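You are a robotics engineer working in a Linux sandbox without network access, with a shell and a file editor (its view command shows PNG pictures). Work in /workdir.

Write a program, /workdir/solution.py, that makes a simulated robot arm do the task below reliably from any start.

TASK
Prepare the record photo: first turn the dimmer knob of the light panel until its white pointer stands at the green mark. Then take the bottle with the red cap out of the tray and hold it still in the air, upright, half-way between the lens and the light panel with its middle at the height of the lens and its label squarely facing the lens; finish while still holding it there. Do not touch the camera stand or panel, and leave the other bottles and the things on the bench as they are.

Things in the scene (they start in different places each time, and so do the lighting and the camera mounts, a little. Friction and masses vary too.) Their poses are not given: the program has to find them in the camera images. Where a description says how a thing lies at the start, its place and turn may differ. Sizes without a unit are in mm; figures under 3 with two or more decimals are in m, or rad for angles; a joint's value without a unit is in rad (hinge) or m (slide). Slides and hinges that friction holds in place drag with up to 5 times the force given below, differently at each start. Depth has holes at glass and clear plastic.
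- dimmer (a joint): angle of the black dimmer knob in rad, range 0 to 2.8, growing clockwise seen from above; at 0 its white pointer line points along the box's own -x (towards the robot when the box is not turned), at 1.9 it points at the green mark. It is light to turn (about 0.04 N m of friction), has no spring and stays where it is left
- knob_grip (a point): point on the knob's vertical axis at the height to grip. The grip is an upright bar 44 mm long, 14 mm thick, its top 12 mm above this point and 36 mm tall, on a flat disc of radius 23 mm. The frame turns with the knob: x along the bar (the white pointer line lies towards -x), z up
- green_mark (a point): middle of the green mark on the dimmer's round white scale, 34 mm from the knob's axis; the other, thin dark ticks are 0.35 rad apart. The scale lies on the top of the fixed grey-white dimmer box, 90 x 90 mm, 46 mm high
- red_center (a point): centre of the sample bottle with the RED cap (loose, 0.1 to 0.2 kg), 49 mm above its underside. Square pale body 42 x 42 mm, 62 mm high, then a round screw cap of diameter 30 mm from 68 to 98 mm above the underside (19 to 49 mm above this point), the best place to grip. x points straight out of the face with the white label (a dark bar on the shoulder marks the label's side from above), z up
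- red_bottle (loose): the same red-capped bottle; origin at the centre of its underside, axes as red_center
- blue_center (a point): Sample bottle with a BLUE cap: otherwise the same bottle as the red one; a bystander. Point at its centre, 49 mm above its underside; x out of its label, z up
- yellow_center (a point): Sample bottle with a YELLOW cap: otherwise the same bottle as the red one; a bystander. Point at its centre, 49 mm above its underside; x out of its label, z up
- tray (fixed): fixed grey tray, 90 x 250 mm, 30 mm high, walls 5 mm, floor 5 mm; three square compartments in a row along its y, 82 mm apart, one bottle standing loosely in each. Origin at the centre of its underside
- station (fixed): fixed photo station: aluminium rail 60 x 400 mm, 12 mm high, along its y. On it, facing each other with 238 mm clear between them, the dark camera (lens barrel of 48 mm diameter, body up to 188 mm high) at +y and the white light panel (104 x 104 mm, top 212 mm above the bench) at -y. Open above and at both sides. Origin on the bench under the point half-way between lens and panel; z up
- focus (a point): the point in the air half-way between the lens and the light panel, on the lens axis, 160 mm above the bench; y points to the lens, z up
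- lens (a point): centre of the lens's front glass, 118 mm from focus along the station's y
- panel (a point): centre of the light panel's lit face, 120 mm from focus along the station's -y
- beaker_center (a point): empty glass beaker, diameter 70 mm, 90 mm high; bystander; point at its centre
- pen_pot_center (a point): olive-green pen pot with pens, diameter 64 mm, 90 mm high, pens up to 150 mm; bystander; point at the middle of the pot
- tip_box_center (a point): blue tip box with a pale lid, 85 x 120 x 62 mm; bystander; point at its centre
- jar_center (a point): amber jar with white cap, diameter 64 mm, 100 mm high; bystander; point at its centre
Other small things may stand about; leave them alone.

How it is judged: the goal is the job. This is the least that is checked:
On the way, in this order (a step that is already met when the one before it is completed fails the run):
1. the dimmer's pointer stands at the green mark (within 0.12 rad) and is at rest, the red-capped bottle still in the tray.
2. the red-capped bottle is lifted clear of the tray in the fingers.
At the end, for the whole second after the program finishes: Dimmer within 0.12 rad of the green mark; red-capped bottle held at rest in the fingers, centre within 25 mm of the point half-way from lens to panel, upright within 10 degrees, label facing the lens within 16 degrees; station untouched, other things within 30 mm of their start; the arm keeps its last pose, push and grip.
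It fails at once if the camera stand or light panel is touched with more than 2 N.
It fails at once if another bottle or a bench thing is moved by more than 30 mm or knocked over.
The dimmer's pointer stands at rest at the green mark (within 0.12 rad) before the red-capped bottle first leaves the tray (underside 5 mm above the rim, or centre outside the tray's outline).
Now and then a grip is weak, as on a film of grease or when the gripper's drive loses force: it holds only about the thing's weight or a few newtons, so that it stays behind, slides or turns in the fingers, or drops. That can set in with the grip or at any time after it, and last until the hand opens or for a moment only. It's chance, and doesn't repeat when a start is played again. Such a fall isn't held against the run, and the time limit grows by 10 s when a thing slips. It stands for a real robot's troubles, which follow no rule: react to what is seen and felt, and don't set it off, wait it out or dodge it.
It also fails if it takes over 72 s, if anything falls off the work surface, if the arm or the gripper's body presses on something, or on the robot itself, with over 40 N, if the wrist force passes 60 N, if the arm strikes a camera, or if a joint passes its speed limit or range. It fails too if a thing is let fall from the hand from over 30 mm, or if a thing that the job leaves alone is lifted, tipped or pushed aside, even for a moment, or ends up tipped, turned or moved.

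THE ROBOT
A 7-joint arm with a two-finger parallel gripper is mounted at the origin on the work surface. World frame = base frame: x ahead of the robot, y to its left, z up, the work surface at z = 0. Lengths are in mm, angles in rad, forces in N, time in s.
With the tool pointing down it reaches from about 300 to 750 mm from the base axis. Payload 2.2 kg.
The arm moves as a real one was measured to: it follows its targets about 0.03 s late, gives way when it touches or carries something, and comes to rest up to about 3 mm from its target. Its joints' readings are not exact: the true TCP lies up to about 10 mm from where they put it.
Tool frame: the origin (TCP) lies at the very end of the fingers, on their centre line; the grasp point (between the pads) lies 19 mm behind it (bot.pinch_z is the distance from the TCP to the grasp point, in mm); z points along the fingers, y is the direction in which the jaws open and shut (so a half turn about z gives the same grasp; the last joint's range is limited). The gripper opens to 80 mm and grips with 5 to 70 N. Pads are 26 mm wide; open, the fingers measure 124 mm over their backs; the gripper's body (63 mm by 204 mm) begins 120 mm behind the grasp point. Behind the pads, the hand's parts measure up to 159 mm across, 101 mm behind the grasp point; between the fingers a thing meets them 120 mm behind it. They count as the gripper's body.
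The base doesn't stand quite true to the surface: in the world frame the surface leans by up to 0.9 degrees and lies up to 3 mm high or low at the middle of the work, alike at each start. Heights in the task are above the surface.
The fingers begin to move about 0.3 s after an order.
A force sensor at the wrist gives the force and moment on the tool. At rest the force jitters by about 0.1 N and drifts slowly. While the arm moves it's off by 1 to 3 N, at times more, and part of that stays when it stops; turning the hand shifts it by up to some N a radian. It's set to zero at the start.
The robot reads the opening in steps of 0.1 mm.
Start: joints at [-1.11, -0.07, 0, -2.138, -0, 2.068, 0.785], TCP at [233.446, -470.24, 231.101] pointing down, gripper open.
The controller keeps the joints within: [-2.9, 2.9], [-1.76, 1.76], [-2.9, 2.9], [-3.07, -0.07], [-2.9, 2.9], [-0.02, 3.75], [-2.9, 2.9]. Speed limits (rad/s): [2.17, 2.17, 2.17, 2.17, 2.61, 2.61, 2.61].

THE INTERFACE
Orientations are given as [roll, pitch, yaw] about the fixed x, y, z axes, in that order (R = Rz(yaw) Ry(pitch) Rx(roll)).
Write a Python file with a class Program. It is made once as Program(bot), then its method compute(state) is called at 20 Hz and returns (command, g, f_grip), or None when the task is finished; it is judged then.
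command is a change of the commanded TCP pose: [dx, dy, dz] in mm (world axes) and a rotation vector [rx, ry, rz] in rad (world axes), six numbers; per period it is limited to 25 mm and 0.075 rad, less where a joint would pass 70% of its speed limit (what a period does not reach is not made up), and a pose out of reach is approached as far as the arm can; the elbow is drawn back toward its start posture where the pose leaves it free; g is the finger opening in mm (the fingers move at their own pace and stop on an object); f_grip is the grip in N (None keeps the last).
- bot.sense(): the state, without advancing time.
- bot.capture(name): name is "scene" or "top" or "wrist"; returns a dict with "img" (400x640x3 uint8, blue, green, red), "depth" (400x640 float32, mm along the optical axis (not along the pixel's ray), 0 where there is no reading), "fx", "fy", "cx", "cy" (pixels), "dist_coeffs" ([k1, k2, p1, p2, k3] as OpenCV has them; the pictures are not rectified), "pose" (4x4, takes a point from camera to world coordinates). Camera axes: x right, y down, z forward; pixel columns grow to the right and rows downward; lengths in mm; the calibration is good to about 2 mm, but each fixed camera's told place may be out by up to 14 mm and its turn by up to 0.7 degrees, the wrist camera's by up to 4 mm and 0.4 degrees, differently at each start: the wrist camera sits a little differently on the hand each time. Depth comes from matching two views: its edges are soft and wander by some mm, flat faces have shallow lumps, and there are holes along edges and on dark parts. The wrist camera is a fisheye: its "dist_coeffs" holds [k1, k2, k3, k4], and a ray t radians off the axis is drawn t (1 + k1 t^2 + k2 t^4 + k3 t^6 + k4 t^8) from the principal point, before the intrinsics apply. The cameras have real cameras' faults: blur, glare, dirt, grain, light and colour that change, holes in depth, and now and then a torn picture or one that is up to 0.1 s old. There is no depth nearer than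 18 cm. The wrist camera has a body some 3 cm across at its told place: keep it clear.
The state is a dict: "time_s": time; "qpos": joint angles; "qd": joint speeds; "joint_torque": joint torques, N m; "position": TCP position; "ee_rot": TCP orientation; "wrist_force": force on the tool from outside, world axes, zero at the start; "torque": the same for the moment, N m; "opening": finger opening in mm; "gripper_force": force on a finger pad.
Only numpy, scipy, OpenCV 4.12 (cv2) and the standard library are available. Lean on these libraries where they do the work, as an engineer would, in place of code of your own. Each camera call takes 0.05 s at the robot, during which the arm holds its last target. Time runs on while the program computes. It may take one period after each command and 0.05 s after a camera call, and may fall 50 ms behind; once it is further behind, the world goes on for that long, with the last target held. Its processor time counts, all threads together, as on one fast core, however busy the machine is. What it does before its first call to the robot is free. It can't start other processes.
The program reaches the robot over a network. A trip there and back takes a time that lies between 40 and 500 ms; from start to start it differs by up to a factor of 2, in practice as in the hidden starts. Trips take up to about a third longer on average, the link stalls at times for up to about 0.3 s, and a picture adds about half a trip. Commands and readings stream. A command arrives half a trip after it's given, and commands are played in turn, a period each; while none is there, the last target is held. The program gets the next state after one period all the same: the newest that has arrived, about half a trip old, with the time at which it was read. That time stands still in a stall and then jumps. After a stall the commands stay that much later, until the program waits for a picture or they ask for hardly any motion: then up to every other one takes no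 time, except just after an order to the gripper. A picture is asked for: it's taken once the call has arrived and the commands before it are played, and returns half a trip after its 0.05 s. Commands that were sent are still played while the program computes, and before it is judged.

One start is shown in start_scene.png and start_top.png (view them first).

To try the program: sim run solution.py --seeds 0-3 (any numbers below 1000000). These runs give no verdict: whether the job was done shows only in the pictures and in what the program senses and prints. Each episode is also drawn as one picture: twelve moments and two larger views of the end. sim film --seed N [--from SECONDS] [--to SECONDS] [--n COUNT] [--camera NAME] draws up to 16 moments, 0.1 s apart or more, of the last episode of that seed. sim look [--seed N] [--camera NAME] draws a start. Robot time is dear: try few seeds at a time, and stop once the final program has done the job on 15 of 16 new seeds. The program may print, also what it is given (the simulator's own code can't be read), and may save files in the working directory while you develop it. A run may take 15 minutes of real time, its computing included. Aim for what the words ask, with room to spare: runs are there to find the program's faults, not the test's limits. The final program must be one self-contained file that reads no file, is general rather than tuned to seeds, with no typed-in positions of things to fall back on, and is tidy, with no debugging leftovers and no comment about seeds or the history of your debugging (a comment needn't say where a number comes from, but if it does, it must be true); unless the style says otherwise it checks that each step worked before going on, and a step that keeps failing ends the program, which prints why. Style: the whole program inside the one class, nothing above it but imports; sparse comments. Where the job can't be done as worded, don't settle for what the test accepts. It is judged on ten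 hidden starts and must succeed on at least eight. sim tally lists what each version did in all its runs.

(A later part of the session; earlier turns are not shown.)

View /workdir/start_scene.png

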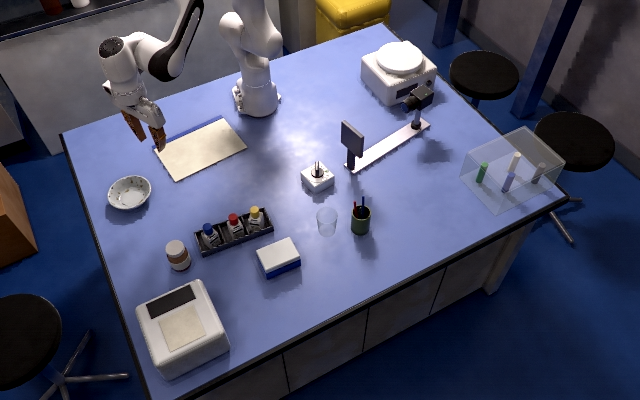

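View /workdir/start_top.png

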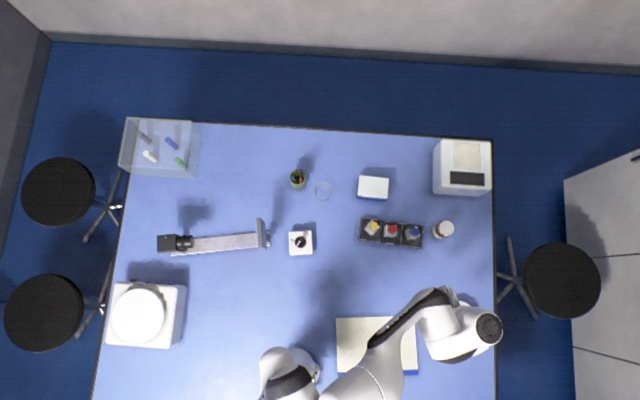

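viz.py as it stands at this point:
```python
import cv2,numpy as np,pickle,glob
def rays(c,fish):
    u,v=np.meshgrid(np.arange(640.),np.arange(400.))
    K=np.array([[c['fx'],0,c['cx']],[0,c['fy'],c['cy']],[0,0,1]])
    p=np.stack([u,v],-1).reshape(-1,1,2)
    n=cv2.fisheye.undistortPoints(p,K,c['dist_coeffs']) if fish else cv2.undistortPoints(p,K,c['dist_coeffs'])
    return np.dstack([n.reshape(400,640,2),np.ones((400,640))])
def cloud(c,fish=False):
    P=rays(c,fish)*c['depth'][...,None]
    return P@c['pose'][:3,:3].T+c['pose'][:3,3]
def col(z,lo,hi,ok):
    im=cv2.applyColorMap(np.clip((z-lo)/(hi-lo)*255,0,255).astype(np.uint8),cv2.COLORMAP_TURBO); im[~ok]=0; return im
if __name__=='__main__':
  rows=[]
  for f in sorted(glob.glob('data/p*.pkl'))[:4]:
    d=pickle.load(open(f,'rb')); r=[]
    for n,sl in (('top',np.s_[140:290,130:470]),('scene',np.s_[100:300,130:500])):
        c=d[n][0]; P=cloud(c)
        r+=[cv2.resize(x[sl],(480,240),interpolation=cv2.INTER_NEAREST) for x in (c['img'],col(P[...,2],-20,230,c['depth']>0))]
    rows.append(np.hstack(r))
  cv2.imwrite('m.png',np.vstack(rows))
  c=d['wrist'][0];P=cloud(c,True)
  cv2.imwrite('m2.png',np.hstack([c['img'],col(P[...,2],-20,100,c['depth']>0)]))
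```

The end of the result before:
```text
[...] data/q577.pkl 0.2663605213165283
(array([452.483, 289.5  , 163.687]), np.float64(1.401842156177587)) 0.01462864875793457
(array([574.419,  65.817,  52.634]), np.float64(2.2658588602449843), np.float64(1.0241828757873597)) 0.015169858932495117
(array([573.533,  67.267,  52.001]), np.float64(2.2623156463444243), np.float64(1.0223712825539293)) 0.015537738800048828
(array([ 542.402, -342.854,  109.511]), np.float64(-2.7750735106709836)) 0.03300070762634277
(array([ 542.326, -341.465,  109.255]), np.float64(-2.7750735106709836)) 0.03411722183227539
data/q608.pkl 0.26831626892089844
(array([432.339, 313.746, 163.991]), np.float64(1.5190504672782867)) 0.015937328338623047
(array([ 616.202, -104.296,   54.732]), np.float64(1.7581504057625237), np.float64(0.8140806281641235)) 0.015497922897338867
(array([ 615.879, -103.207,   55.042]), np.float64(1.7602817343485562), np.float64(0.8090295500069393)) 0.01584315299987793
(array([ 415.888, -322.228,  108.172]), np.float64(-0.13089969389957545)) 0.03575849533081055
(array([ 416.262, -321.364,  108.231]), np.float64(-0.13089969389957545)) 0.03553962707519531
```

```bash
cd /workdir; cat > hooks.py <<'E'


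import pickle as _pk, inspect as _ins, traceback as _tb
_Base = Program
np.set_printoptions(precision=2, suppress=True, linewidth=170)
class Program(_Base):
    def __init__(s, bot):
        s._shots, s._states, s._name, s._ev = [], [], None, []
        super().__init__(bot)
    def look(s, name):
        v = super().look(name)
        if s._name is None: s._name = '%d' % (int(v['pose'][0,3]*100) % 100000); print('log', s._name)
        s._shots.append((s.state['time_s'], name, {k: x for k, x in v.items() if k != 'points'}, s.pose.copy(), dict(s.state), s.camera_error.copy()))
        return v
    def compute(s, st):
        try: out = super().compute(st)
        except Exception:
            print(_tb.format_exc()); out = None
        s._states.append((dict(st), s.pose.copy(), s.opening))
        if out is None or (len(s._states) % 100 == 0 and st['time_s'] > 60):
            print('t', round(st['time_s'], 1), 'cam err', s.camera_error, 'open', st['opening'], 'q7', round(st['qpos'][6], 2))
            _pk.dump((s._shots, s._states), open('data/r%s.pkl' % s._name, 'wb'))
        return out
def _fmt(x):
    if isinstance(x, (tuple, list)): return '(' + ', '.join(map(_fmt, x)) + ')'
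    if isinstance(x, np.ndarray): return str(x) if x.size < 8 else '..'
    return '%.3f' % x if isinstance(x, (float, np.floating)) else str(x)
def _wrap(n):
    f = getattr(_Base, n)
    if _ins.isgeneratorfunction(f):
        def g(s, *a, **k):
            r = yield from f(s, *a, **k)
            print('%5.1f' % s.state['time_s'], n, a[2] if n == 'measure' else '', _fmt(r), 'F', s.state['wrist_force']); return r
    else:
        def g(s, *a, **k):
            r = f(s, *a, **k)
            if not n.startswith('read') or r is None: print('%5.1f' % s.state['time_s'], n, _fmt(r))
            return r
    setattr(Program, n, g)
for _n in TRACE.split():
    if hasattr(_Base, _n): _wrap(_n)
E
cat > dev.sh <<'E'
#!/bin/bash
( cat solution.py; echo; echo 'TRACE="measure plan_stroke plan_grasp close descend read_dimmer read_bottle read_station read_cap read_bench turn_knob in_hand lift carry locate stand_up plan_righting set_down"'; cat hooks.py; [ -n "$2" ] && cat $2 ) > dev.py
sim run dev.py --seeds $1
E
chmod +x dev.sh; ./dev.sh 2-5
```

```text
seed 2: ran (40.32 s, 0.22 s of it while the program computed)
  peaks (forces smoothed over 0.04 s; joint_speed as a share of its limit): {'wrist_N': 5.58, 'joint_speed': 0.62}
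  printed:
    log 28833
      0.3 measure the things on the bench ([459.83 293.88 190.44], [570.11  71.95  95.76], [ 548.88 -329.8   116.3 ]) F [ 0.07 -0.08  0.04]
      5.0 measure the station ([452.29 289.19 163.71], 1.400, ..) F [0.03 1.12 0.04]
      6.6 measure the dimmer ([574.41  66.83  52.79], 2.265, 1.018) F [-0.21  0.86 -0.03]
      6.6 plan_stroke ([574.41  66.83  72.79   2.26   0.  ], -1.247, 14)
     10.7 measure the dimmer ([578.66  66.23  51.25], 2.264, 1.021) F [-1.62  0.66  0.1 ]
     10.7 plan_stroke ([576.68  67.53  71.25   2.26   0.  ], -1.244, 14)
     12.9 descend  True F [-2.    0.52 -0.11]
     13.8 close  11.934 F [-1.42  1.03 -0.34]
     17.1 turn_knob  None F [-1.51  2.25 -2.87]
     18.8 measure the dimmer ([576.12  67.74  51.75], 1.024, 1.019) F [-0.87  1.6   0.12]
     23.8 measure the red cap [ 544.99 -342.09  109.71] F [-0.12  1.01  0.27]
     25.6 measure the bottle's label ([ 544.81 -341.16  109.45], -2.749) F [-0.2   1.   -0.14]
     25.6 plan_grasp ([ 544.81 -341.16   81.45    0.93    0.  ], -1.207)
     28.9 descend  True F [-0.58  1.59 -0.15]
     29.8 close  26.826 F [-1.13  1.58  0.35]
    Done: dimmer at the mark, bottle held in front of the lens.
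    t 38.2 cam err [-2.27  0.7   0.  ] open 26.826 q7 2.56
seed 3: ran (42.88 s, 0.23 s of it while the program computed)
  peaks (forces smoothed over 0.04 s; joint_speed as a share of its limit): {'wrist_N': 4.8, 'joint_speed': 0.58}
  printed:
    log 31644
      0.1 measure the things on the bench ([427.38 303.07 189.62], [528.41 -90.22  75.27], [ 590.93 -397.43   98.  ]) F [-0.19  0.   -0.07]
      6.7 measure the station ([434.45 310.76 164.72], 1.600, ..) F [-1.08  0.36 -0.14]
     11.3 measure the dimmer ([538.96 -81.32  53.37], 1.894, 0.999) F [-1.26  0.15 -0.21]
     11.3 plan_stroke ([538.96 -81.32  73.37   1.89   0.  ], -0.895, 14)
     15.6 measure the dimmer ([537.61 -82.34  52.48], 1.893, 0.993) F [-1.31 -1.28 -0.17]
     15.6 plan_stroke ([538.65 -82.31  72.48   1.89   0.  ], -0.901, 14)
     18.0 descend  True F [-1.11 -1.06 -0.4 ]
     18.8 close  11.934 F [-1.47 -1.27 -0.61]
     21.6 turn_knob  None F [-1.06 -0.43  0.46]
     23.1 measure the dimmer ([538.29 -82.48  52.8 ], 1.002, 0.990) F [-1.14 -0.28 -0.35]
     27.6 measure the red cap [ 589.89 -394.37  112.96] F [-0.73  0.03 -0.33]
     28.9 measure the bottle's label ([ 590.16 -393.85  112.59], -0.340) F [-0.87  0.29 -0.26]
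     28.9 plan_grasp ([ 590.16 -393.85   84.59   -0.77    0.  ], 1.165)
     32.1 descend  True F [-0.2   0.28 -0.45]
     33.0 close  26.724 F [-0.16  0.58 -0.42]
    Done: dimmer at the mark, bottle held in front of the lens.
    t 40.9 cam err [ 0.31 -0.99  0.  ] open 26.724 q7 0.23
seed 4: ran (36.15 s, 0.28 s of it while the program computed)
  peaks (forces smoothed over 0.04 s; joint_speed as a share of its limit): {'wrist_N': 5.04, 'joint_speed': 0.58}
  printed:
    log 30047
      0.1 measure the things on the bench ([621.3  176.33 191.34], [472.99  52.64  62.35], [ 642.74 -224.     73.77]) F [ 0.04 -0.06 -0.08]
      4.3 measure the station ([636.69 166.75 161.61], 1.404, ..) F [ 2.06 -0.65 -0.06]
      6.9 measure the dimmer ([491.28  48.63  45.29], 1.824, 1.023) F [ 2.06 -0.95  0.03]
      6.9 plan_stroke ([491.28  48.63  65.29   0.25   0.  ], -0.801, 44)
     10.9 measure the dimmer ([489.68  48.89  45.27], 1.828, 1.027) F [3.59 0.29 0.15]
     10.9 plan_stroke ([490.23  47.3   65.27   0.26   0.  ], -0.801, 44)
     13.6 descend  True F [ 2.31 -0.52 -0.06]
     14.5 close  41.718 F [1.02 1.66 0.8 ]
     17.2 turn_knob  None F [1.4 0.2 0.1]
     18.7 measure the dimmer ([489.28  48.08  45.59], 1.028, 1.025) F [ 1.17 -0.77  0.01]
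     23.7 measure the red cap [ 652.39 -236.68  106.62] F [ 2.08 -0.71  0.24]
     25.3 measure the bottle's label ([ 652.27 -236.2   106.72], 0.628) F [ 1.94 -0.8  -0.37]
     25.3 plan_grasp ([ 652.27 -236.2    78.72    1.06    0.  ], 1.833)
     28.6 descend  True F [3.76 0.32 0.01]
     29.5 close  26.928 F [3.36 0.41 0.99]
    Done: dimmer at the mark, bottle held in front of the lens.
    t 34.1 cam err [ 1.04 -1.32  0.  ] open 26.928 q7 -0.76
seed 5: ran (38.14 s, 0.22 s of it while the program computed)
  peaks (forces smoothed over 0.04 s; joint_speed as a share of its limit): {'wrist_N': 6.1, 'joint_speed': 0.58}
  printed:
    log 29129
      0.1 measure the things on the bench ([560.36 232.8  194.42], [543.72 -12.12  62.04], [ 571.85 -330.77   82.21]) F [ 0.06  0.04 -0.12]
      6.6 measure the station ([563.72 227.07 162.9 ], 1.478, ..) F [-1.02 -1.55  0.21]
      7.9 measure the dimmer ([555.95 -17.52  49.21], 2.203, 0.791) F [-0.47 -2.27 -0.13]
      7.9 plan_stroke ([555.95 -17.52  69.21   2.2    0.  ], -1.412, 14)
     12.3 measure the dimmer ([551.1  -14.11  48.65], 2.203, 0.799) F [ 1.35 -3.13 -0.16]
     12.3 plan_stroke ([552.66 -17.04  68.65   2.2    0.  ], -1.404, 14)
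     14.6 descend  True F [ 1.49 -3.39 -0.22]
     15.4 close  12.036 F [ 1.77 -3.12 -1.33]
     18.9 turn_knob  None F [-1.3  -2.38  0.95]
     20.3 measure the dimmer ([552.32 -16.81  49.13], 0.802, 0.791) F [-0.49 -2.89 -0.06]
     23.2 measure the red cap [ 573.8  -334.11  107.76] F [-1.14 -1.47 -0.09]
     25.5 measure the bottle's label ([ 573.65 -333.54  107.93], 1.911) F [-1.18 -1.54 -0.15]
     25.5 plan_grasp ([ 573.65 -333.54   79.93   -0.64    0.  ], -1.077)
     28.5 descend  True F [-0.76 -0.32 -0.47]
     29.5 close  26.826 F [-0.6  -0.58 -0.34]
    Done: dimmer at the mark, bottle held in front of the lens.
    t 36.3 cam err [3.29 0.48 0.  ] open 26.826 q7 2.26
seed 2 drawn, picture: /workdir/pics/film_14_2.png
seed 3 drawn, picture: /workdir/pics/film_14_3.png
seed 4 drawn, picture: /workdir/pics/film_14_4.png
seed 5 drawn, picture: /workdir/pics/film_14_5.png
4 run
```

View /workdir/pics/film_14_4.png

```bash
cd /workdir; cat > v4.py <<'E'
from viz import *
import sys
rows=[]
for n in sys.argv[1:]:
    shots,states=pickle.load(open(f'data/r{n}.pkl','rb'))
    r=[]
    for s in (shots[-5],shots[-4],shots[-3]):
        c=s[2]; r.append(cv2.resize(c['img'][150:290,230:370],(420,420),interpolation=cv2.INTER_CUBIC))
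    r.append(cv2.resize(col(c['depth'],150,280,c['depth']>0)[150:290,230:370],(420,420),interpolation=0))
    rows.append(np.hstack(r))
cv2.imwrite('m.png',np.vstack(rows))
shots,states=pickle.load(open('data/r31644.pkl','rb'))
np.set_printoptions(precision=2,suppress=True,linewidth=170)
for st,p,o in states[::3]:
    if st['time_s']<12 or st['time_s']>32: print(round(st['time_s'],2),p,p[:3]-st['position'],round(abs(st['qd']).max(),3),st['opening'],round(st['gripper_force'],1),st['wrist_force'])
E
python3 v4.py 28833 31644 30047 29129
```

View /workdir/m.png

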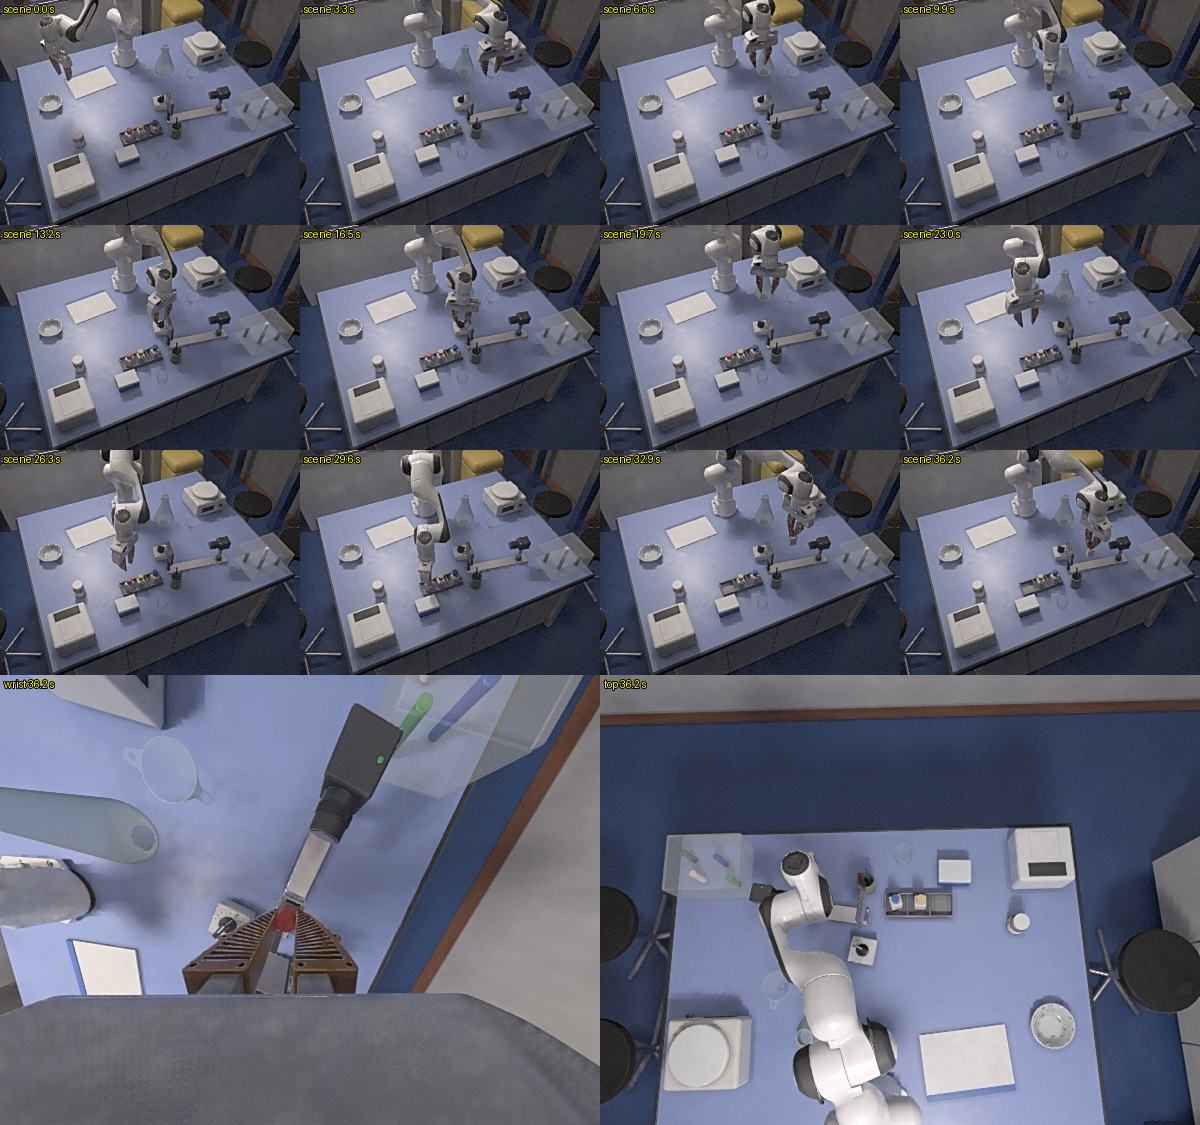

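```text
0.0 [ 233.15 -469.57  230.59   -1.11    0.  ] [0. 0. 0.] 0.001 80.478 0.0 [0. 0. 0.]
0.12 [ 233.8  -469.21  230.63   -1.11    0.  ] [0.68 0.38 0.05] 0.001 80.478 0.0 [-0.19  0.   -0.07]
0.67 [ 243.19 -463.83  231.18   -1.1     0.  ] [9.87 5.64 0.61] 0.019 60.384 0.0 [-0.48 -0.08  0.16]
0.82 [ 262.46 -451.95  232.33   -1.07    0.  ] [21.69 13.78  1.73] 0.101 59.976 0.0 [-1.    0.09 -0.89]
0.95 [ 289.65 -433.13  234.03   -1.03    0.  ] [32.37 23.84  2.69] 0.156 59.976 0.0 [-0.13 -0.08 -0.49]
1.12 [ 322.44 -406.74  236.19   -0.98    0.  ] [38.26 33.03  2.86] 0.244 59.976 0.0 [-0.05 -0.54 -1.29]
1.26 [ 358.25 -372.26  238.76   -0.93    0.  ] [42.31 43.05  3.49] 0.317 59.976 0.0 [-0.5  -1.82 -0.26]
1.42 [ 394.37 -329.55  241.66   -0.86    0.  ] [40.94 51.07  3.7 ] 0.363 59.976 0.0 [ 0.29 -1.12  0.2 ]
1.57 [ 428.09 -279.    244.84   -0.79    0.  ] [37.9  60.02  4.01] 0.426 59.976 0.0 [-0.51 -2.34  0.24]
1.71 [ 456.94 -221.6   248.21   -0.71    0.  ] [33.86 70.61  4.4 ] 0.463 59.976 0.0 [ 1.3  -0.74  1.19]
1.86 [ 478.87 -158.95  251.72   -0.64    0.  ] [25.54 77.    4.54] 0.502 59.976 0.0 [ 0.02 -2.36  0.33]
1.99 [492.5  -93.14 255.29  -0.55   0.  ] [17.65 87.82  4.98] 0.531 59.976 0.0 [ 0.06  0.37 -0.01]
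2.17 [497.19 -26.55 258.87  -0.47   0.  ] [ 3.94 77.88  4.34] 0.556 59.976 0.0 [-0.65  0.21 -0.49]
2.31 [493.13  38.4  262.38  -0.4    0.  ] [-6.09 79.56  4.42] 0.571 59.976 0.0 [ 1.8  -0.47 -0.58]
2.47 [481.31  99.45 265.75  -0.32   0.  ] [-15.17  71.26   4.01] 0.579 59.976 0.0 [-0.42 -0.09  0.23]
2.6 [463.37 154.73 268.92  -0.25   0.  ] [-23.81  71.17   4.1 ] 0.576 59.976 0.0 [ 0.    0.23 -1.71]
2.76 [441.44 202.85 271.83  -0.18   0.  ] [-27.96  59.16   3.56] 0.565 59.976 0.0 [0.66 0.6  0.42]
2.91 [417.91 243.   274.39  -0.13   0.  ] [-30.01  49.48   3.09] 0.542 59.976 0.0 [-1.36  0.48 -2.  ]
3.04 [395.26 274.81 276.56  -0.08   0.  ] [-31.72  43.65   2.86] 0.514 59.976 0.0 [-1.51 -0.82 -0.5 ]
3.22 [375.84 298.28 278.25  -0.04   0.  ] [-24.04  27.68   1.88] 0.463 59.976 0.0 [-0.95 -0.84  0.25]
3.37 [361.79 313.53 279.41  -0.01   0.  ] [-17.88  18.1    1.3 ] 0.384 59.976 0.0 [-1.66 -0.21 -0.79]
3.52 [354.86 320.59 279.96  -0.     0.  ] [-9.42  8.21  0.73] 0.343 59.976 0.0 [-1.57  0.9   0.13]
3.67 [354.38 321.07 280.     0.     0.  ] [-1.12 -0.12 -0.07] 0.255 59.976 0.0 [-1.32  0.52  0.05]
3.81 [354.38 321.07 280.     0.     0.  ] [ 0.12  0.1  -0.72] 0.208 59.976 0.0 [-0.78  0.36 -0.12]
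3.95 [354.38 321.07 280.     0.     0.  ] [-0.2   1.05 -0.38] 0.209 59.976 0.0 [-0.67  0.01 -0.26]
4.12 [354.38 321.07 280.     0.     0.  ] [ 0.43  0.8  -0.4 ] 0.192 59.976 0.0 [-0.98  0.19 -0.12]
4.25 [354.38 321.07 280.     0.     0.  ] [ 0.45  1.03 -0.67] 0.181 59.976 0.0 [-0.97  0.29 -0.13]
4.41 [354.38 321.07 280.     0.     0.  ] [ 0.41  1.   -0.53] 0.174 59.976 0.0 [-0.99  0.29 -0.25]
4.56 [354.38 321.07 280.     0.     0.  ] [ 0.44  0.98 -0.64] 0.163 59.976 0.0 [-1.09  0.24 -0.2 ]
4.71 [354.38 321.07 280.     0.     0.  ] [ 0.45  0.99 -0.68] 0.155 59.976 0.0 [-0.99  0.3  -0.25]
4.86 [354.38 321.07 280.     0.     0.  ] [ 0.4   0.96 -0.7 ] 0.144 59.976 0.0 [-1.06  0.22 -0.05]
5.0 [354.38 321.07 280.     0.     0.  ] [ 0.43  0.95 -0.75] 0.137 59.976 0.0 [-1.16  0.2  -0.28]
5.17 [354.38 321.07 280.     0.     0.  ] [ 0.42  0.93 -0.77] 0.128 59.976 0.0 [-1.07  0.2  -0.25]
5.29 [354.38 321.07 280.     0.     0.  ] [ 0.41  0.92 -0.8 ] 0.122 59.976 0.0 [-1.01  0.21 -0.19]
5.47 [354.38 321.07 280.     0.     0.  ] [ 0.42  0.92 -0.81] 0.114 59.976 0.0 [-1.11  0.26 -0.15]
5.62 [354.38 321.07 280.     0.     0.  ] [ 0.4   0.94 -0.81] 0.107 59.976 0.0 [-1.02  0.2  -0.28]
5.76 [354.38 321.07 280.     0.     0.  ] [ 0.39  0.94 -0.82] 0.102 59.976 0.0 [-0.91  0.3  -0.1 ]
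5.92 [354.38 321.07 280.     0.     0.  ] [ 0.4   0.92 -0.84] 0.094 59.976 0.0 [-1.03  0.17 -0.14]
6.06 [354.38 321.07 280.     0.     0.  ] [ 0.4   0.94 -0.85] 0.092 59.976 0.0 [-1.12  0.13 -0.05]
6.22 [354.38 321.07 280.     0.     0.  ] [ 0.42  0.92 -0.86] 0.087 59.976 0.0 [-1.17  0.15 -0.03]
6.37 [354.38 321.07 280.     0.     0.  ] [ 0.44  0.94 -0.83] 0.082 59.976 0.0 [-1.04  0.14 -0.2 ]
6.52 [354.38 321.07 280.     0.     0.  ] [ 0.42  0.93 -0.85] 0.076 59.976 0.0 [-1.15  0.14 -0.07]
6.66 [355.4  319.84 279.94   0.     0.  ] [ 1.45 -0.27 -0.88] 0.073 59.976 0.0 [-1.08  0.36 -0.14]
7.03 [369.09 302.54 279.17   0.     0.  ] [ 14.74 -17.1   -1.63] 0.058 59.976 0.0 [-1.56  0.84 -0.27]
7.17 [393.4  267.14 277.66   0.     0.  ] [ 28.04 -38.97  -2.55] 0.374 59.976 0.0 [-3.15  1.82 -0.6 ]
7.32 [420.68 216.69 275.63   0.     0.  ] [ 30.79 -55.64  -2.84] 0.637 59.976 0.0 [-1.75  0.8   0.12]
7.47 [444.06 155.69 273.3    0.     0.  ] [ 27.   -70.37  -2.66] 0.466 59.976 0.0 [ 1.41 -1.29  0.1 ]
7.62 [459.02  90.35 270.9    0.     0.  ] [ 23.56 -92.21  -3.69] 0.828 59.976 0.0 [-1.16  4.52 -0.33]
7.77 [464.42  28.04 268.65   0.     0.  ] [  7.93 -84.19  -3.31] 0.93 59.976 0.0 [ 0.18 -2.3   0.47]
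7.92 [462.5  -23.97 266.77   0.     0.  ] [ -1.79 -74.31  -2.89] 0.706 59.976 0.0 [-1.45  0.76  1.08]
8.07 [457.83 -59.25 265.48   0.     0.  ] [ -6.56 -52.2   -2.36] 0.688 59.976 0.0 [ 0.19 -0.63  0.13]
8.22 [455.41 -72.22 265.     0.     0.  ] [ -4.29 -21.67  -1.17] 0.428 59.976 0.0 [-2.17 -1.4  -0.49]
8.38 [455.41 -72.22 265.     0.     0.  ] [-0.    0.4  -0.41] 0.154 59.976 0.0 [-1.34 -1.7   0.32]
8.53 [455.41 -72.22 265.     0.     0.  ] [ 0.31  1.37 -0.44] 0.149 59.976 0.0 [-0.59  0.12 -0.34]
8.68 [455.41 -72.22 265.     0.     0.  ] [ 0.48  0.21 -0.74] 0.129 59.976 0.0 [-0.82  0.42 -0.12]
8.82 [455.41 -72.22 265.     0.     0.  ] [ 0.81  1.28 -0.86] 0.105 59.976 0.0 [-0.92  0.05 -0.38]
8.97 [455.41 -72.22 265.     0.     0.  ] [ 0.67  0.58 -0.71] 0.1 59.976 0.0 [-0.78  0.25 -0.4 ]
9.11 [455.41 -72.22 265.     0.     0.  ] [ 0.68  0.87 -0.71] 0.1 59.976 0.0 [-0.89  0.37 -0.35]
9.27 [455.41 -72.22 265.     0.     0.  ] [ 0.69  0.81 -0.81] 0.089 59.976 0.0 [-1.09  0.29 -0.19]
9.43 [455.41 -72.22 265.     0.     0.  ] [ 0.65  0.79 -0.76] 0.085 59.976 0.0 [-1.15  0.26 -0.13]
9.57 [455.41 -72.22 265.     0.     0.  ] [ 0.67  0.83 -0.77] 0.082 59.976 0.0 [-1.    0.24 -0.09]
9.72 [455.41 -72.22 265.     0.     0.  ] [ 0.67  0.8  -0.78] 0.076 59.976 0.0 [-0.93  0.23 -0.14]
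9.88 [455.41 -72.22 265.     0.     0.  ] [ 0.68  0.84 -0.75] 0.073 59.976 0.0 [-1.18  0.17 -0.2 ]
10.03 [455.41 -72.22 265.     0.     0.  ] [ 0.68  0.83 -0.76] 0.068 59.976 0.0 [-1.    0.14 -0.19]
10.18 [455.41 -72.22 265.     0.     0.  ] [ 0.68  0.81 -0.77] 0.065 59.976 0.0 [-1.03  0.25 -0.15]
10.32 [455.41 -72.22 265.     0.     0.  ] [ 0.68  0.82 -0.74] 0.06 59.976 0.0 [-1.16  0.27 -0.23]
10.47 [455.41 -72.22 265.     0.     0.  ] [ 0.7   0.8  -0.74] 0.058 59.976 0.0 [-1.04  0.27 -0.22]
10.62 [455.41 -72.22 265.     0.     0.  ] [ 0.69  0.81 -0.74] 0.054 59.976 0.0 [-1.22  0.06 -0.22]
10.77 [455.41 -72.22 265.     0.     0.  ] [ 0.68  0.81 -0.76] 0.05 59.976 0.0 [-0.98  0.2  -0.15]
10.91 [455.41 -72.22 265.     0.     0.  ] [ 0.69  0.82 -0.76] 0.049 59.976 0.0 [-0.9   0.15 -0.13]
11.07 [455.41 -72.22 265.     0.     0.  ] [ 0.66  0.81 -0.78] 0.046 59.976 0.0 [-0.98  0.23 -0.27]
11.22 [455.41 -72.22 265.     0.     0.  ] [ 0.69  0.82 -0.77] 0.039 59.976 0.0 [-1.07  0.32 -0.19]
11.61 [456.08 -72.72 265.     0.01   0.  ] [ 1.36  0.35 -0.75] 0.001 59.976 0.0 [-1.    0.29 -0.16]
11.76 [459.33 -75.2  265.     0.08   0.  ] [ 4.36 -1.99 -0.58] 0.289 59.976 0.0 [-1.04  0.27 -0.29]
11.89 [464.88 -79.5  265.     0.19   0.  ] [ 8.08 -4.87  0.1 ] 0.378 59.976 0.0 [-0.55  0.01 -0.22]
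32.01 [ 590.16 -393.85   84.59   -0.77    0.  ] [-0.13 -0.05 -0.75] 0.053 53.958 0.0 [-0.21  0.38 -0.62]
32.16 [ 590.16 -393.85   84.59   -0.77    0.  ] [-0.29  0.02  0.29] 0.015 53.958 0.0 [-0.06  0.15  0.05]
32.3 [ 590.16 -393.85   84.59   -0.77    0.  ] [-0.3   0.03  0.28] 0.018 53.958 0.0 [-0.25  0.29 -0.02]
32.46 [ 590.16 -393.85   84.59   -0.77    0.  ] [-0.27 -0.01  0.36] 0.015 53.958 0.0 [-0.34  0.25 -0.16]
32.6 [ 590.16 -393.85   84.59   -0.77    0.  ] [-0.29  0.05  0.33] 0.015 44.778 0.0 [-0.16  0.18 -0.02]
32.76 [ 590.16 -393.85   84.59   -0.77    0.  ] [-0.45 -0.08  0.32] 0.024 29.172 1.9 [-0.11  0.63  0.43]
32.91 [ 590.16 -393.85   84.59   -0.77    0.  ] [-0.5  -0.13  0.31] 0.012 26.724 50.0 [-0.12  0.41 -0.58]
33.26 [ 590.16 -393.85   94.31   -0.77    0.  ] [-0.48 -0.1  10.04] 0.001 26.724 50.0 [-0.3   0.49  0.14]
33.41 [ 590.16 -393.85   99.59   -0.77    0.  ] [-1.07  0.66 12.23] 0.088 26.724 50.0 [ 0.32 -0.33 -3.69]
33.55 [ 590.16 -393.85   99.59   -0.77    0.  ] [-0.99  0.4  -0.92] 0.136 26.724 50.0 [ 0.37 -0.66  0.99]
33.9 [ 590.16 -393.85  117.12   -0.77    0.  ] [-0.18  0.04 18.95] 0.011 26.724 50.0 [-0.25  0.34 -2.1 ]
34.04 [ 590.16 -393.85  160.37   -0.77    0.  ] [-1.55  0.97 53.81] 0.249 26.724 50.0 [ 0.2  -0.82 -3.59]
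34.17 [ 590.16 -393.85  215.3    -0.77    0.  ] [-2.14  1.26 74.52] 0.682 26.724 50.0 [ 0.83 -0.97 -4.44]
34.35 [ 590.16 -393.85  267.9    -0.77    0.  ] [-0.92  0.21 58.5 ] 0.87 26.724 50.0 [-0.01 -0.62 -1.84]
34.5 [ 590.16 -393.85  304.13   -0.77    0.  ] [-0.47 -0.07 41.69] 0.853 26.724 50.0 [-0.11  0.98 -0.99]
34.63 [ 590.52 -392.96  312.27   -0.77    0.  ] [ 0.69  0.27 12.4 ] 0.755 26.724 50.0 [-0.13  0.85 -0.07]
34.8 [ 595.55 -380.17  312.27   -0.74    0.  ] [ 5.45 12.96 -3.03] 0.072 26.724 50.0 [-0.88 -0.23  0.13]
34.93 [ 605.11 -353.49  312.27   -0.68    0.  ] [11.32 33.05  2.92] 0.123 26.724 50.0 [-0.56 -1.69 -1.99]
35.08 [ 616.87 -314.61  312.27   -0.59    0.  ] [13.21 49.24  1.31] 0.323 26.724 50.0 [-1.4  -0.8  -2.17]
35.25 [ 628.22 -265.39  312.27   -0.47    0.  ] [11.03 53.73 -0.18] 0.437 26.724 50.0 [-0.26  0.06 -2.84]
35.39 [ 636.63 -207.95  312.27   -0.34    0.  ] [ 8.02 66.28  0.98] 0.481 26.724 50.0 [ 0.05 -0.2  -1.34]
35.55 [ 639.97 -144.76  312.27   -0.19    0.  ] [ 1.73 68.63  0.17] 0.515 26.724 50.0 [-1.44  1.15 -0.26]
35.68 [636.76 -78.52 312.27  -0.03   0.  ] [-5.12 78.85  0.14] 0.52 26.724 50.0 [ 2.11 -0.27 -0.74]
35.84 [626.38 -12.04 312.27   0.14   0.  ] [-13.39  75.51   0.39] 0.507 26.724 50.0 [-0.83 -1.3  -2.87]
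35.98 [609.06  52.01 312.27   0.31   0.  ] [-22.51  79.89   0.17] 0.495 26.724 50.0 [0.34 0.4  0.9 ]
36.15 [585.84 111.29 312.27   0.47   0.  ] [-26.59  64.47   0.24] 0.458 26.724 50.0 [-0.12  0.18 -1.63]
36.29 [558.46 164.   312.27   0.63   0.  ] [-32.4   60.51   0.31] 0.458 26.724 50.0 [ 0.32  0.77 -0.36]
36.43 [529.08 208.95 312.27   0.77   0.  ] [-36.1   54.56   0.23] 0.449 26.724 50.0 [-1.97 -1.21 -2.12]
36.59 [500.12 245.54 312.27   0.9    0.  ] [-33.92  42.31   0.27] 0.423 26.724 50.0 [-3.02 -0.44 -1.62]
36.74 [473.98 273.7  312.27   1.01   0.  ] [-30.54  32.82   0.36] 0.38 26.724 50.0 [-1.78 -0.15 -2.53]
36.89 [452.96 293.66 312.27   1.09   0.  ] [-24.57  23.63   0.37] 0.339 26.724 50.0 [-1.13 -0.   -0.72]
36.95 [439.1  305.67 312.27   1.15   0.  ] [-29.13  26.57   0.42] 0.323 26.724 50.0 [-0.92 -0.1  -1.82]
37.2 [434.15 309.76 312.27   1.17   0.  ] [-16.07  15.38   0.12] 0.123 26.724 50.0 [-0.3  -0.88 -1.75]
37.34 [434.15 309.76 295.16   1.17   0.  ] [ -9.57   8.87 -15.45] 0.31 26.724 50.0 [ 0.5  -0.7  -0.93]
37.5 [434.15 309.76 256.28   1.17   0.  ] [  3.2   -2.2  -55.69] 0.152 26.724 50.0 [-2.84  1.2  -0.79]
37.63 [434.15 309.76 214.29   1.17   0.  ] [  0.23   3.27 -90.53] 0.348 26.724 50.0 [-0.09 -2.2   1.94]
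37.8 [434.15 309.76 187.85   1.17   0.  ] [  1.98   1.03 -71.8 ] 0.812 26.724 50.0 [-1.4  -0.05 -0.07]
37.94 [434.15 309.76 185.72   1.17   0.  ] [  1.89   1.21 -31.03] 0.68 26.724 50.0 [-0.72 -0.34 -2.69]
38.09 [434.15 309.76 185.72   1.17   0.  ] [ 1.08  1.68 -0.31] 0.339 26.724 50.0 [-0.85 -1.17 -3.85]
38.24 [434.15 309.76 185.72   1.17   0.  ] [0.04 0.49 3.66] 0.107 26.724 50.0 [-1.72 -0.44 -1.86]
38.4 [434.15 309.76 185.72   1.17   0.  ] [0.1  0.87 0.22] 0.101 26.724 50.0 [-1.67 -0.53 -1.91]
38.55 [434.15 309.76 185.72   1.17   0.  ] [0.22 1.14 0.62] 0.097 26.724 50.0 [-1.19 -0.75 -1.49]
38.68 [434.15 309.76 185.72   1.17   0.  ] [0.26 1.06 0.63] 0.092 26.724 50.0 [-1.45 -0.69 -1.72]
38.85 [434.15 309.76 185.72   1.17   0.  ] [0.26 1.08 0.64] 0.084 26.724 50.0 [-1.27 -0.7  -1.82]
38.98 [434.15 309.76 185.72   1.17   0.  ] [0.25 1.11 0.65] 0.081 26.724 50.0 [-1.39 -0.65 -1.65]
39.14 [434.15 309.76 185.72   1.17   0.  ] [0.27 1.06 0.62] 0.077 26.724 50.0 [-1.39 -0.79 -1.64]
39.3 [434.15 309.76 185.72   1.17   0.  ] [0.25 1.07 0.61] 0.072 26.724 50.0 [-1.14 -0.68 -1.7 ]
39.45 [434.15 309.76 185.72   1.17   0.  ] [0.26 1.06 0.61] 0.069 26.724 50.0 [-1.31 -0.68 -1.62]
39.59 [434.15 309.76 185.72   1.17   0.  ] [0.26 1.07 0.61] 0.063 26.724 50.0 [-1.27 -0.64 -1.63]
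39.74 [434.15 309.76 185.72   1.17   0.  ] [0.25 1.09 0.64] 0.062 26.724 50.0 [-1.33 -0.73 -1.59]
39.89 [434.15 309.76 185.72   1.17   0.  ] [0.26 1.06 0.62] 0.058 26.724 50.0 [-1.4  -0.68 -1.61]
40.03 [434.15 309.76 185.72   1.17   0.  ] [0.26 1.09 0.63] 0.056 26.724 50.0 [-1.34 -0.69 -1.38]
40.19 [434.15 309.76 185.72   1.17   0.  ] [0.27 1.08 0.64] 0.054 26.724 50.0 [-1.53 -0.66 -1.5 ]
40.34 [434.15 309.76 185.72   1.17   0.  ] [0.28 1.07 0.63] 0.049 26.724 50.0 [-1.3  -0.65 -1.65]
40.49 [434.15 309.76 185.72   1.17   0.  ] [0.25 1.08 0.61] 0.048 26.724 50.0 [-1.29 -0.66 -1.66]
40.65 [434.15 309.76 185.72   1.17   0.  ] [0.28 1.06 0.62] 0.045 26.724 50.0 [-1.45 -0.62 -1.52]
40.8 [434.15 309.76 185.72   1.17   0.  ] [0.25 1.08 0.62] 0.043 26.724 50.0 [-1.27 -0.69 -1.58]
```

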